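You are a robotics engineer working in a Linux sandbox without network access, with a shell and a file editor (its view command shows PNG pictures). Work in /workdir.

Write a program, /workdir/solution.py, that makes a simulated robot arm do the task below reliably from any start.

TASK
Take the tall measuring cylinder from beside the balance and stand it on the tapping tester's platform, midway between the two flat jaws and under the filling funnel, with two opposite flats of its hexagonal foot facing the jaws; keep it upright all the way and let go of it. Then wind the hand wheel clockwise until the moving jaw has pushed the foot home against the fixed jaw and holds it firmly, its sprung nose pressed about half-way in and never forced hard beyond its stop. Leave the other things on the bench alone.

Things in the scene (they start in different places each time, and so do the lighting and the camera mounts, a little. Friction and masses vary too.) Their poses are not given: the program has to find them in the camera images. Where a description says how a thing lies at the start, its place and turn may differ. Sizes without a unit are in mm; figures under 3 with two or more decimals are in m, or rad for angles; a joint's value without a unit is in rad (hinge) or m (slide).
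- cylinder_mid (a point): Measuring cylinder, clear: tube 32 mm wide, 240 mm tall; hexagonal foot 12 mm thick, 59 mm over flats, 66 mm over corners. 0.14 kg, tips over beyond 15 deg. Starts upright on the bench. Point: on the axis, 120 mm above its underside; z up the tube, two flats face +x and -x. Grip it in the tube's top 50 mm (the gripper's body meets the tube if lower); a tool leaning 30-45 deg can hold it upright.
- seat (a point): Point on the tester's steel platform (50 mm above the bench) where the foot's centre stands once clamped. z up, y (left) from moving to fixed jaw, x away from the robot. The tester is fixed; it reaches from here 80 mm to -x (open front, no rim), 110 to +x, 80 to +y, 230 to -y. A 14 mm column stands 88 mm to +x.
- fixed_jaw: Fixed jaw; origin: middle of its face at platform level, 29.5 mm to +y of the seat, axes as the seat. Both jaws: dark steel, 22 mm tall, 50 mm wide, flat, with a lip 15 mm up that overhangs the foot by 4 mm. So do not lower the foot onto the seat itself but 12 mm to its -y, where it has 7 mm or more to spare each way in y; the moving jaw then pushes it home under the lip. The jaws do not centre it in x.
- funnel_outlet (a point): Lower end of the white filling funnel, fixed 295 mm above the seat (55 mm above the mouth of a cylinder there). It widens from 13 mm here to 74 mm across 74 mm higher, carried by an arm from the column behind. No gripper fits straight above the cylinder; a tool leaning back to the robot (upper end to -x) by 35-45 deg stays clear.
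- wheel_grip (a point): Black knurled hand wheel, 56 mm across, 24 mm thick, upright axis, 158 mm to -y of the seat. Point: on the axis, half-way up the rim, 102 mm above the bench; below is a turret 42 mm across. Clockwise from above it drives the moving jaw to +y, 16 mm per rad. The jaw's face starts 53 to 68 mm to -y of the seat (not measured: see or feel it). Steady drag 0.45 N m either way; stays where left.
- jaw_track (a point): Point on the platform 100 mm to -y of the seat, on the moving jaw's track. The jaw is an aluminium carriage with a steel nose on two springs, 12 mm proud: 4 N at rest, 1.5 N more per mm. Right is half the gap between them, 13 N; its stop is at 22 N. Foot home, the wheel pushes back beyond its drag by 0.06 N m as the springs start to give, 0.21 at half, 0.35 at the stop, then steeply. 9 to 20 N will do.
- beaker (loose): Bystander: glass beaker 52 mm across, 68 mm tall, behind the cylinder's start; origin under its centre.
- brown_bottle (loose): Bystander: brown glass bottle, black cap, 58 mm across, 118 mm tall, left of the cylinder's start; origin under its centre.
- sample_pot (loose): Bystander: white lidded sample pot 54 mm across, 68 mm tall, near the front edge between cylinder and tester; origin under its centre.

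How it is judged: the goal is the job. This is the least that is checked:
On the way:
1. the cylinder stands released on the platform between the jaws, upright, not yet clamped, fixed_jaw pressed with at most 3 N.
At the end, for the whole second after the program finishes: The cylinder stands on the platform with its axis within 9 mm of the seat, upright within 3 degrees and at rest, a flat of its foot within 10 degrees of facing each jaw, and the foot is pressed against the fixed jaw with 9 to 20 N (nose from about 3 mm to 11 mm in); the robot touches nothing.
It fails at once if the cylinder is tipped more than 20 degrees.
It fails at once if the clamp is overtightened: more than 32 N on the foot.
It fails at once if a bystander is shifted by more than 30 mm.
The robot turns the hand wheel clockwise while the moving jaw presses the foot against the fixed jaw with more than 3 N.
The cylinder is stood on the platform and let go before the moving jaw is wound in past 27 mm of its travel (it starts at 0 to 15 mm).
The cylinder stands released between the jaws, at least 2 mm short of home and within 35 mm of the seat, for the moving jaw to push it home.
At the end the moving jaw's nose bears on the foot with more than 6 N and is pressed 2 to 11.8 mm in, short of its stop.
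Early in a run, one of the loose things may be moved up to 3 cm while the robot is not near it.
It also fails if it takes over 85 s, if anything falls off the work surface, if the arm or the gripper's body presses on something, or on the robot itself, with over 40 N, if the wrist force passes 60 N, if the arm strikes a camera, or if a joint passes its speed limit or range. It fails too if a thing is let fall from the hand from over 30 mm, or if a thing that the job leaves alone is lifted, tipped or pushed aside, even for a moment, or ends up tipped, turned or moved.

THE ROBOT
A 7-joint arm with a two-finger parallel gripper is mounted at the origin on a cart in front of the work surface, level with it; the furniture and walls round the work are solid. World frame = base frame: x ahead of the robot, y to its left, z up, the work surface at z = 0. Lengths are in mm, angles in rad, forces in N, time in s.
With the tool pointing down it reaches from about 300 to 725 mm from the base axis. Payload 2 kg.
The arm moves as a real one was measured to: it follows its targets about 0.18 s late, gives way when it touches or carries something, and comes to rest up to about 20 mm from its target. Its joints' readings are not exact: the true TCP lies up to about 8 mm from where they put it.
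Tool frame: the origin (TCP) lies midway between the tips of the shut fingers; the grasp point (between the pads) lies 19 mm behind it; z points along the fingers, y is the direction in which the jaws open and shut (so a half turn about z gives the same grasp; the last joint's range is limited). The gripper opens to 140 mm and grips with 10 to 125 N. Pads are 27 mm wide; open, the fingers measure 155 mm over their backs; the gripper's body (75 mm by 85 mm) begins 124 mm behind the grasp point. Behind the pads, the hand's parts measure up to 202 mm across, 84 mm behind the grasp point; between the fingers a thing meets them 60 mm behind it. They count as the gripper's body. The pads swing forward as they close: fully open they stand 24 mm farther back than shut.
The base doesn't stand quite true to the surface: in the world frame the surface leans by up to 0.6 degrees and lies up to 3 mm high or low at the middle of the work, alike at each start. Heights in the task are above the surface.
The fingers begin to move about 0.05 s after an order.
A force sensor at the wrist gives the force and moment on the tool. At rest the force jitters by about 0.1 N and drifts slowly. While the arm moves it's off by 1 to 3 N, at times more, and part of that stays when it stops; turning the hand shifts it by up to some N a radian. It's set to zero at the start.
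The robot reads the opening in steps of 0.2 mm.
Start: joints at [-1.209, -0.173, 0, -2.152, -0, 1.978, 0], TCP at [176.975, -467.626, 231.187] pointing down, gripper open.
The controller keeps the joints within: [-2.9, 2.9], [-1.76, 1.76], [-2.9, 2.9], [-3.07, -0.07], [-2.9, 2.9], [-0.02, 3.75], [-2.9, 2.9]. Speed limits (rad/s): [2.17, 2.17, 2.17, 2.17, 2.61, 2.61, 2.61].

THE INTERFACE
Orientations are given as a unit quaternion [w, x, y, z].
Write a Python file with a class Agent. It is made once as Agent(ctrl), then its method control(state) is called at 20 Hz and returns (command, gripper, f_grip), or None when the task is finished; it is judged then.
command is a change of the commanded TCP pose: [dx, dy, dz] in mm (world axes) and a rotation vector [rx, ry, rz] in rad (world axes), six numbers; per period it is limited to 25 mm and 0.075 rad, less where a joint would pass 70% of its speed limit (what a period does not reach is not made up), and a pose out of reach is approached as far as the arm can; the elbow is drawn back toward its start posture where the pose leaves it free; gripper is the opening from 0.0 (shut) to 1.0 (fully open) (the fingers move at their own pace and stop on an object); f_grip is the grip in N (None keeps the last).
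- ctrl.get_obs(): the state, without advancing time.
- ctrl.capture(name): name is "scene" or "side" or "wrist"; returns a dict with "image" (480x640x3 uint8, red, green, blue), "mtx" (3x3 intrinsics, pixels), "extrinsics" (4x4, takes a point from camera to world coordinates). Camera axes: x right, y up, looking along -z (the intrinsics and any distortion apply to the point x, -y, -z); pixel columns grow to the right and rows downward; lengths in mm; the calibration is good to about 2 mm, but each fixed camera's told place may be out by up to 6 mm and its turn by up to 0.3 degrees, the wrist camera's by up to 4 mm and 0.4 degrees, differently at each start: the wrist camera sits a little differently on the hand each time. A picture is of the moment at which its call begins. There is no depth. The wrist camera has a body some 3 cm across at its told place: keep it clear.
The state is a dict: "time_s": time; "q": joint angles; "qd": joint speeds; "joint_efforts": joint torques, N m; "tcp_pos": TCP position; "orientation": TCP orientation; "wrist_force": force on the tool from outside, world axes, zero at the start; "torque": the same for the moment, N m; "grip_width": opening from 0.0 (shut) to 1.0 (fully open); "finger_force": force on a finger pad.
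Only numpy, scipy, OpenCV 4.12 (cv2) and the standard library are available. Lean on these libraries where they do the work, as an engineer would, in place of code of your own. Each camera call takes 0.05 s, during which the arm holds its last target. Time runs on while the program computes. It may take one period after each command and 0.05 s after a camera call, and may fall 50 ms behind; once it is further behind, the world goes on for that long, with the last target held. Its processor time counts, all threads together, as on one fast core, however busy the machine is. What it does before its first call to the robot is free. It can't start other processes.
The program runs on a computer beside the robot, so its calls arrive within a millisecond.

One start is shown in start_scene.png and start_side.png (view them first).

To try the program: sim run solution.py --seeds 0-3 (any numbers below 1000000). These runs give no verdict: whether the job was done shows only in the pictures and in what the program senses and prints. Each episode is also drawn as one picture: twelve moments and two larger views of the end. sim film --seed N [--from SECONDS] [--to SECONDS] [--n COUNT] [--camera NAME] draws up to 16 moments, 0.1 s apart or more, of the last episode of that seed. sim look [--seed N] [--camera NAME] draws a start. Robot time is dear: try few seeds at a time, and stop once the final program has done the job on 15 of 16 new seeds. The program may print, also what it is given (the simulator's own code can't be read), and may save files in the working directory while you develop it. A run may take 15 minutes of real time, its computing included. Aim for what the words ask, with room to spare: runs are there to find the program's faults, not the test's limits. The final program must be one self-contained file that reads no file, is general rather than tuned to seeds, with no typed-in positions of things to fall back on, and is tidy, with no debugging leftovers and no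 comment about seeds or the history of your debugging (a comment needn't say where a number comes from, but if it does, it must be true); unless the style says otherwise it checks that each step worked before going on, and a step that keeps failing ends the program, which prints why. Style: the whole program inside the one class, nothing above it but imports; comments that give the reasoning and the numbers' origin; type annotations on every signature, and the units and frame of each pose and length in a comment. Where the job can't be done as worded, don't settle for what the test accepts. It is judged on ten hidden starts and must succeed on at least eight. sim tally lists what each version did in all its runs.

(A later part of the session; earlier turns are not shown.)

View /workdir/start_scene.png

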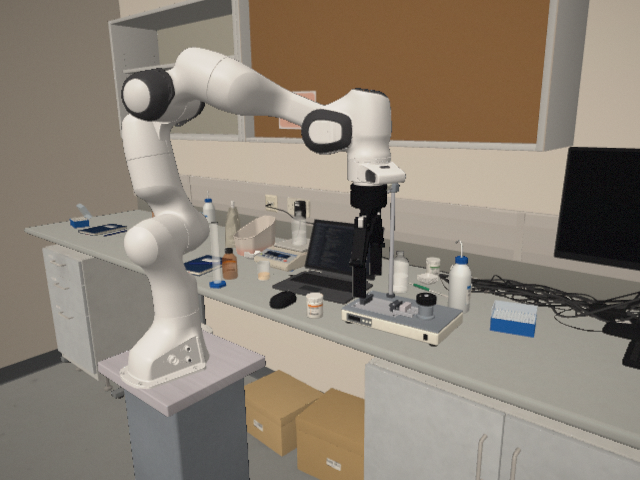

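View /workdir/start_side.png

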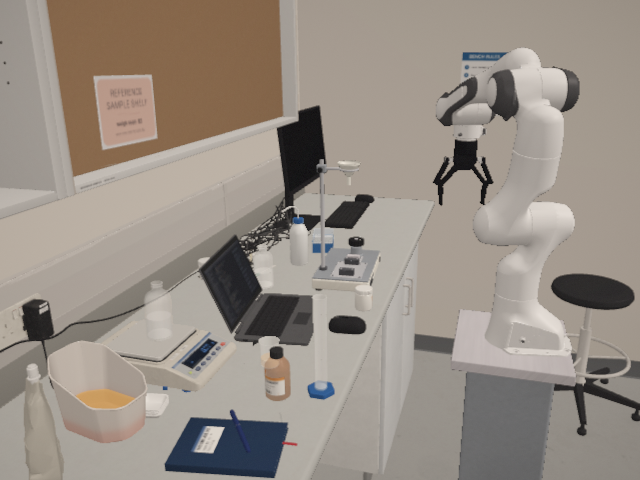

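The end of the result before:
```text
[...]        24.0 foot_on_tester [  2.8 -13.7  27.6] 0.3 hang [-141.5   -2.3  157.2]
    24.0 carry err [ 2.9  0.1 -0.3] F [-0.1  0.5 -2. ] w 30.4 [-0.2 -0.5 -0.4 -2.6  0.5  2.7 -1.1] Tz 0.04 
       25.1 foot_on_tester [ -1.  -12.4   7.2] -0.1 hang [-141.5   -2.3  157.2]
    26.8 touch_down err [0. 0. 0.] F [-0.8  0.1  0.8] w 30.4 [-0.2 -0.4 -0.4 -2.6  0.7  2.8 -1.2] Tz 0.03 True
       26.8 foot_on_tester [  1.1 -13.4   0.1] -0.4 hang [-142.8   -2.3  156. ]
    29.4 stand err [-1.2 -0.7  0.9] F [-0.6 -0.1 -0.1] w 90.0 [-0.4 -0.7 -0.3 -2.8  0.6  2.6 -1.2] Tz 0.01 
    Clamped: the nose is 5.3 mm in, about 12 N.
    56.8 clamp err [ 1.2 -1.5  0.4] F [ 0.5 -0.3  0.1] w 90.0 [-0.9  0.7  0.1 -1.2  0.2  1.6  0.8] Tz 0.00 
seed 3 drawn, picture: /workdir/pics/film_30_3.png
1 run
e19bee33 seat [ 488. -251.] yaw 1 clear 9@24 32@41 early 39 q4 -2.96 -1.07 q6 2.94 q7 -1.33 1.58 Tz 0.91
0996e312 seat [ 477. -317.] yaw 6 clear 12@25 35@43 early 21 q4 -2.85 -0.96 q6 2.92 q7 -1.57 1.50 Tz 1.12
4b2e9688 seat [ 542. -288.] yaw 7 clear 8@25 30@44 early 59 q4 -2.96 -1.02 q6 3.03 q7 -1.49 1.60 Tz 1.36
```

```bash
cd /workdir; python3 - <<'E'
from ed import *
rep("np.radians(-158)","np.radians(-160)");rep("At 760 mm","At 765 mm");rep("< 760:","< 765:")
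rep("""; that lag also keeps the gains low. Most
        of the integral's input is clipped: it frees a stuck joint but does not wind up during a move.
        Given the force at `rest` (world), the hand yields to force in place of holding its position.""","""; that lag also keeps the gains low. Most of
        the integral's input is clipped: it frees a stuck joint but does not wind up in a move.
        Given the force at `rest` (world), the hand yields in place of holding its position.""")
save()
E
sim run solution.py --seeds 100-107
```

```text
seed 100: ran (52.63 s, 0.07 s of it while the program computed)
  peaks (forces smoothed over 0.04 s; joint_speed as a share of its limit): {'wrist_N': 7.1, 'joint_speed': 0.41}
  printed:
    Clamped: the nose is 5.6 mm in, about 12 N.
seed 101: ran (53.88 s, 0.12 s of it while the program computed)
  peaks (forces smoothed over 0.04 s; joint_speed as a share of its limit): {'wrist_N': 7.14, 'joint_speed': 0.43}
  printed:
    Clamped: the nose is 6.0 mm in, about 13 N.
seed 102: ran (55.03 s, 0.08 s of it while the program computed)
  peaks (forces smoothed over 0.04 s; joint_speed as a share of its limit): {'wrist_N': 6.72, 'joint_speed': 0.45}
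  printed:
    Clamped: the nose is 5.8 mm in, about 13 N.
seed 103: ran (52.11 s, 0.06 s of it while the program computed)
  peaks (forces smoothed over 0.04 s; joint_speed as a share of its limit): {'wrist_N': 7.33, 'joint_speed': 0.37}
  printed:
    Clamped: the nose is 5.5 mm in, about 12 N.
seed 104: ran (53.88 s, 0.07 s of it while the program computed)
  peaks (forces smoothed over 0.04 s; joint_speed as a share of its limit): {'wrist_N': 7.18, 'joint_speed': 0.36}
  printed:
    Clamped: the nose is 6.1 mm in, about 13 N.
seed 105: ran (52.48 s, 0.07 s of it while the program computed)
  peaks (forces smoothed over 0.04 s; joint_speed as a share of its limit): {'wrist_N': 7.1, 'joint_speed': 0.4}
  printed:
    Clamped: the nose is 5.7 mm in, about 13 N.
seed 106: ran (52.98 s, 0.07 s of it while the program computed)
  peaks (forces smoothed over 0.04 s; joint_speed as a share of its limit): {'wrist_N': 7.1, 'joint_speed': 0.38}
  printed:
    Clamped: the nose is 6.5 mm in, about 14 N.
seed 107: ran (64.64 s, 0.14 s of it while the program computed)
  peaks (forces smoothed over 0.04 s; joint_speed as a share of its limit): {'wrist_N': 7.59, 'joint_speed': 0.39}
  printed:
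    Clamped: the nose is 5.4 mm in, about 12 N.
seed 100 drawn, picture: /workdir/pics/film_38_100.png
seed 101 drawn, picture: /workdir/pics/film_38_101.png
seed 102 drawn, picture: /workdir/pics/film_38_102.png
seed 103 drawn, picture: /workdir/pics/film_38_103.png
seed 104 drawn, picture: /workdir/pics/film_38_104.png
seed 105 drawn, picture: /workdir/pics/film_38_105.png
seed 106 drawn, picture: /workdir/pics/film_38_106.png
seed 107 drawn, picture: /workdir/pics/film_38_107.png
8 run
```

```bash
cd /workdir; sim run solution.py --seeds 108-115 | grep -v drawn; python3 - <<'E'
import cv2,glob,numpy as np
I=[cv2.imread(sorted(glob.glob(f'pics/film_*_{s}.png'))[-1]) for s in range(100,116)]
for n,f in[('a',lambda i:cv2.resize(i[675:975,0:400],None,fx=1.2,fy=1.2,interpolation=cv2.INTER_CUBIC)),('b',lambda i:cv2.resize(i[780:1080,700:1100],None,fx=1.2,fy=1.2,interpolation=cv2.INTER_CUBIC))]:
    W=[f(i) for i in I];cv2.imwrite(n+'.png',np.vstack([np.hstack(W[k:k+4]) for k in range(0,16,4)]))
E
sim tally | tail -20
```

View /workdir/a.png

View /workdir/b.png

```text
seed 108: ran (59.98 s, 0.17 s of it while the program computed)
  peaks (forces smoothed over 0.04 s; joint_speed as a share of its limit): {'wrist_N': 6.81, 'joint_speed': 0.53}
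  printed:
    Clamped: the nose is 5.3 mm in, about 12 N.
seed 109: ran (58.39 s, 0.09 s of it while the program computed)
  peaks (forces smoothed over 0.04 s; joint_speed as a share of its limit): {'wrist_N': 7.14, 'joint_speed': 0.38}
  printed:
    Clamped: the nose is 5.8 mm in, about 13 N.
seed 110: ran (61.28 s, 0.18 s of it while the program computed)
  peaks (forces smoothed over 0.04 s; joint_speed as a share of its limit): {'wrist_N': 7.33, 'joint_speed': 0.37}
  printed:
    Clamped: the nose is 5.4 mm in, about 12 N.
seed 111: ran (51.63 s, 0.07 s of it while the program computed)
  peaks (forces smoothed over 0.04 s; joint_speed as a share of its limit): {'wrist_N': 7.04, 'joint_speed': 0.37}
  printed:
    Clamped: the nose is 5.8 mm in, about 13 N.
seed 112: ran (61.83 s, 0.08 s of it while the program computed)
  peaks (forces smoothed over 0.04 s; joint_speed as a share of its limit): {'wrist_N': 7.55, 'joint_speed': 0.39}
  printed:
    Clamped: the nose is 5.6 mm in, about 12 N.
seed 113: ran (56.02 s, 0.07 s of it while the program computed)
  peaks (forces smoothed over 0.04 s; joint_speed as a share of its limit): {'wrist_N': 7.19, 'joint_speed': 0.47}
  printed:
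    Clamped: the nose is 5.9 mm in, about 13 N.
seed 114: ran (58.08 s, 0.08 s of it while the program computed)
  peaks (forces smoothed over 0.04 s; joint_speed as a share of its limit): {'wrist_N': 6.99, 'joint_speed': 0.36}
  printed:
    Clamped: the nose is 5.3 mm in, about 12 N.
seed 115: ran (44.66 s, 0.16 s of it while the program computed)
  peaks (forces smoothed over 0.04 s; joint_speed as a share of its limit): {'wrist_N': 5.9, 'joint_speed': 0.4}
  printed:
    Stopped at 43.2 s: the moving jaw cannot be made out
8 run
version 1, p0.py: 6 runs, on seeds 0-5; peak wrist force 0 N, highest fall 0 mm, largest shift of a thing to be left alone 0 mm
version 2, p1.py: 6 runs, on seeds 0-5; peak wrist force 2 N, highest fall 0 mm, largest shift of a thing to be left alone 0 mm
version 3, dev.py: 1 runs, on seeds 0; peak wrist force 3 N, highest fall 0 mm, largest shift of a thing to be left alone 0 mm
version 4, dev.py: 1 runs, on seeds 0; peak wrist force 6 N, highest fall 0 mm, largest shift of a thing to be left alone 0 mm
version 5, dev.py: 1 runs, on seeds 0; peak wrist force 5 N, highest fall 0 mm, largest shift of a thing to be left alone 0 mm
version 6, dev.py: 1 runs, on seeds 0; peak wrist force 4 N, highest fall 0 mm, largest shift of a thing to be left alone 0 mm
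version 7, dev.py: 1 runs, on seeds 0; peak wrist force 9 N, highest fall 0 mm, largest shift of a thing to be left alone 0 mm
version 8, dev.py: 4 runs, on seeds 1-4; peak wrist force 8 N, highest fall 0 mm, largest shift of a thing to be left alone 0 mm
version 9, dev.py: 6 runs, on seeds 10-15; peak wrist force 8 N, highest fall 0 mm, largest shift of a thing to be left alone 0 mm
version 10, dev.py: 3 runs, on seeds 3,14-15; peak wrist force 8 N, highest fall 0 mm, largest shift of a thing to be left alone 0 mm
version 11, solution.py as it stands: 16 runs, on seeds 100-115; peak wrist force 8 N, highest fall 0 mm, largest shift of a thing to be left alone 0 mm
```

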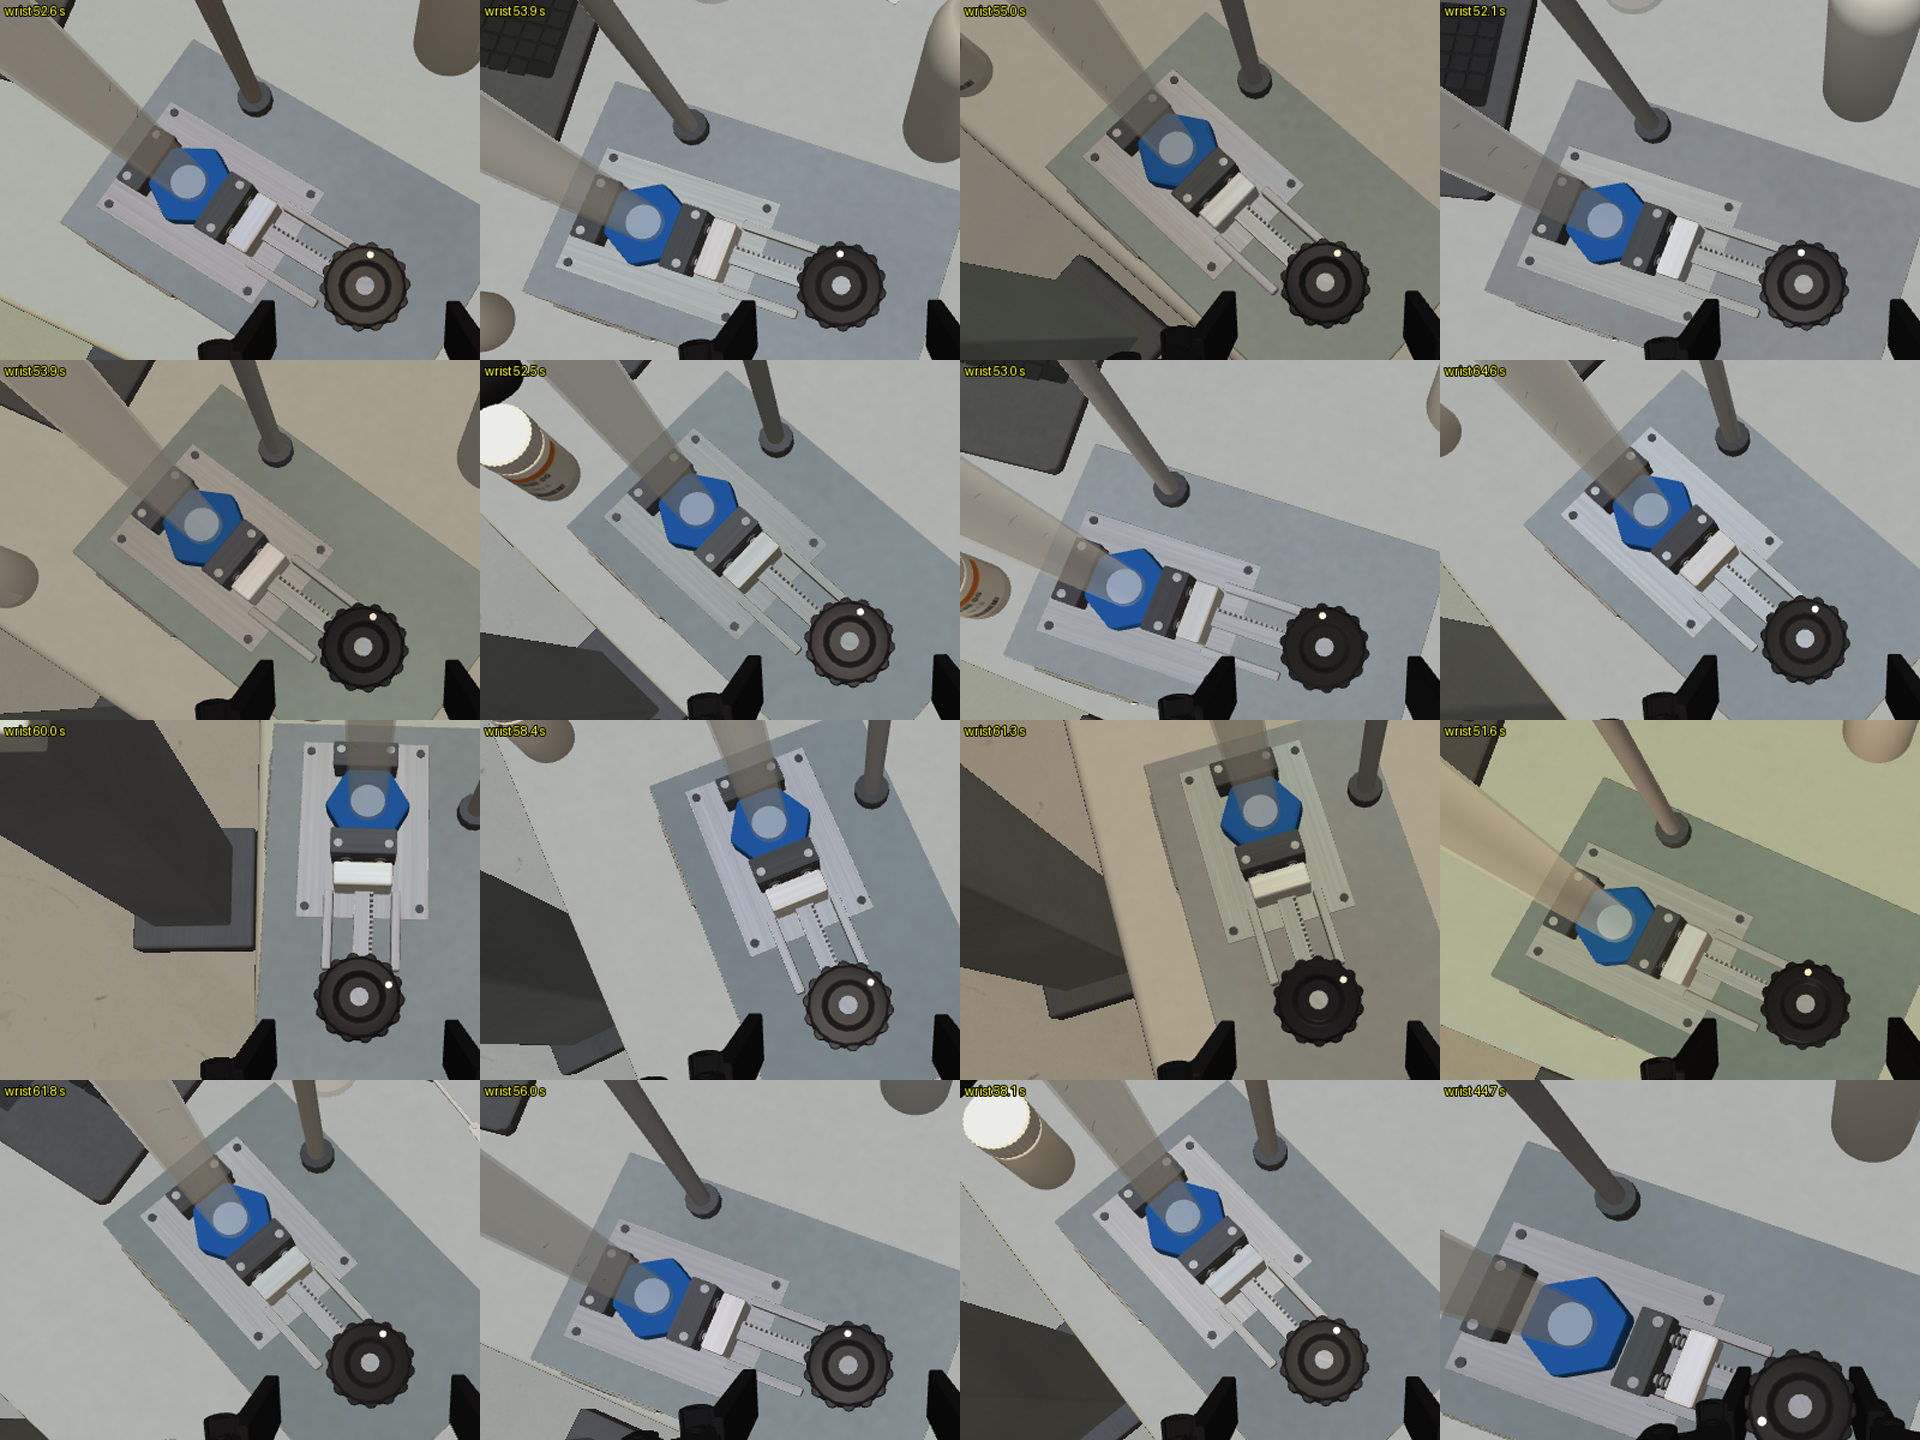

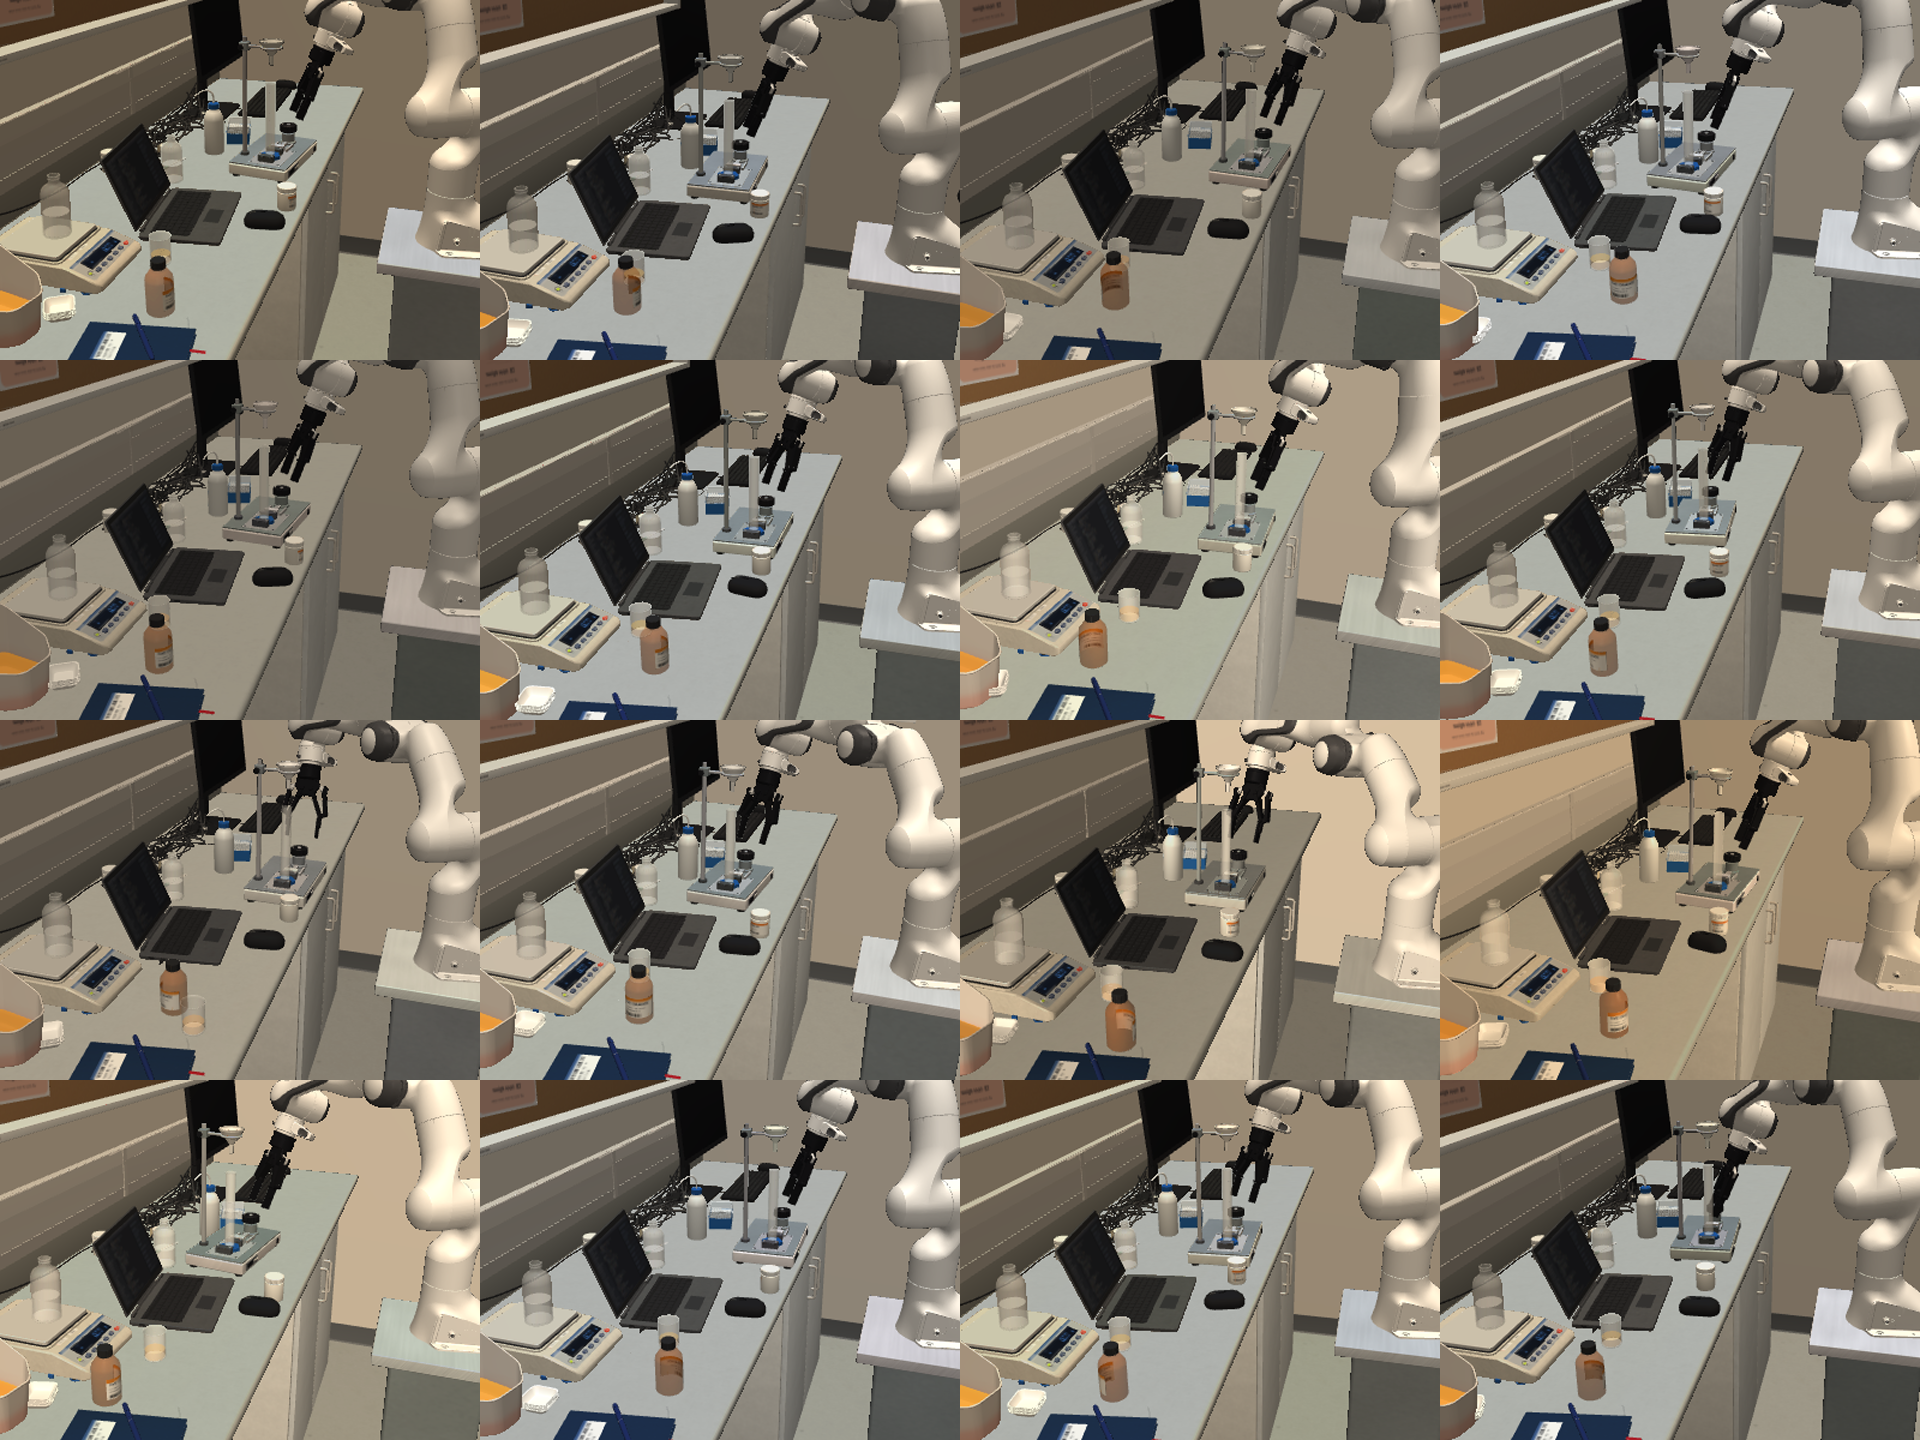

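```bash
cd /workdir; sim film --seed 115 --from 40.5 --to 43.3 --n 2 --camera wrist; python3 - <<'E'
import cv2,glob,ast
i=cv2.imread(sorted(glob.glob('pics/film_*_115.png'))[-1]);cv2.imwrite('a.png',cv2.resize(i[760:1060,0:400],None,fx=4,fy=4,interpolation=cv2.INTER_CUBIC))
t=ast.parse(open('solution.py').read());print([type(n).__name__ for n in t.body])
print([f.name for f in ast.walk(t) if isinstance(f,ast.FunctionDef) and (f.returns is None or any(a.annotation is None and a.arg!='self' for a in f.args.args))])
E
grep -n -i "seed\|open(\|pickle\|lambda" solution.py
```

View /workdir/a.png

```text
picture: /workdir/pics/part_1_115.png
['ImportFrom', 'ImportFrom', 'ImportFrom', 'ImportFrom', 'Import', 'Import', 'ImportFrom', 'ImportFrom', 'ImportFrom', 'ClassDef']
[]
```

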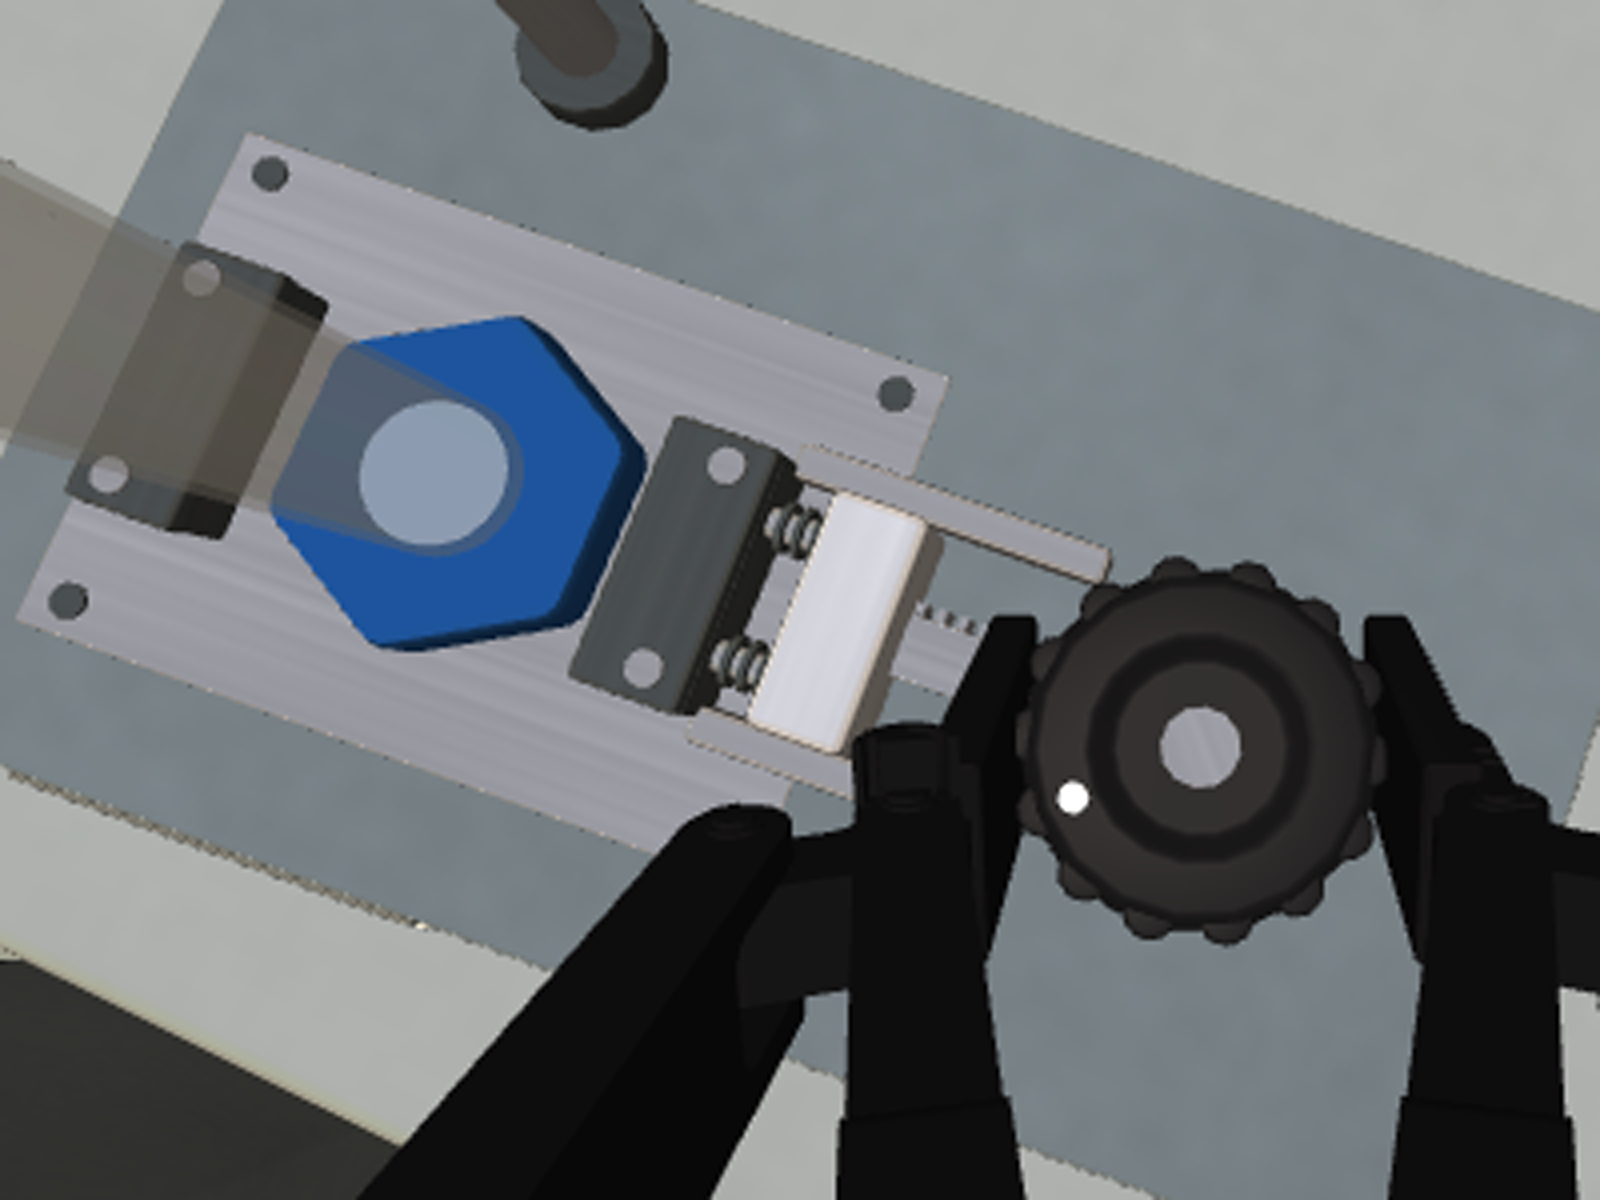

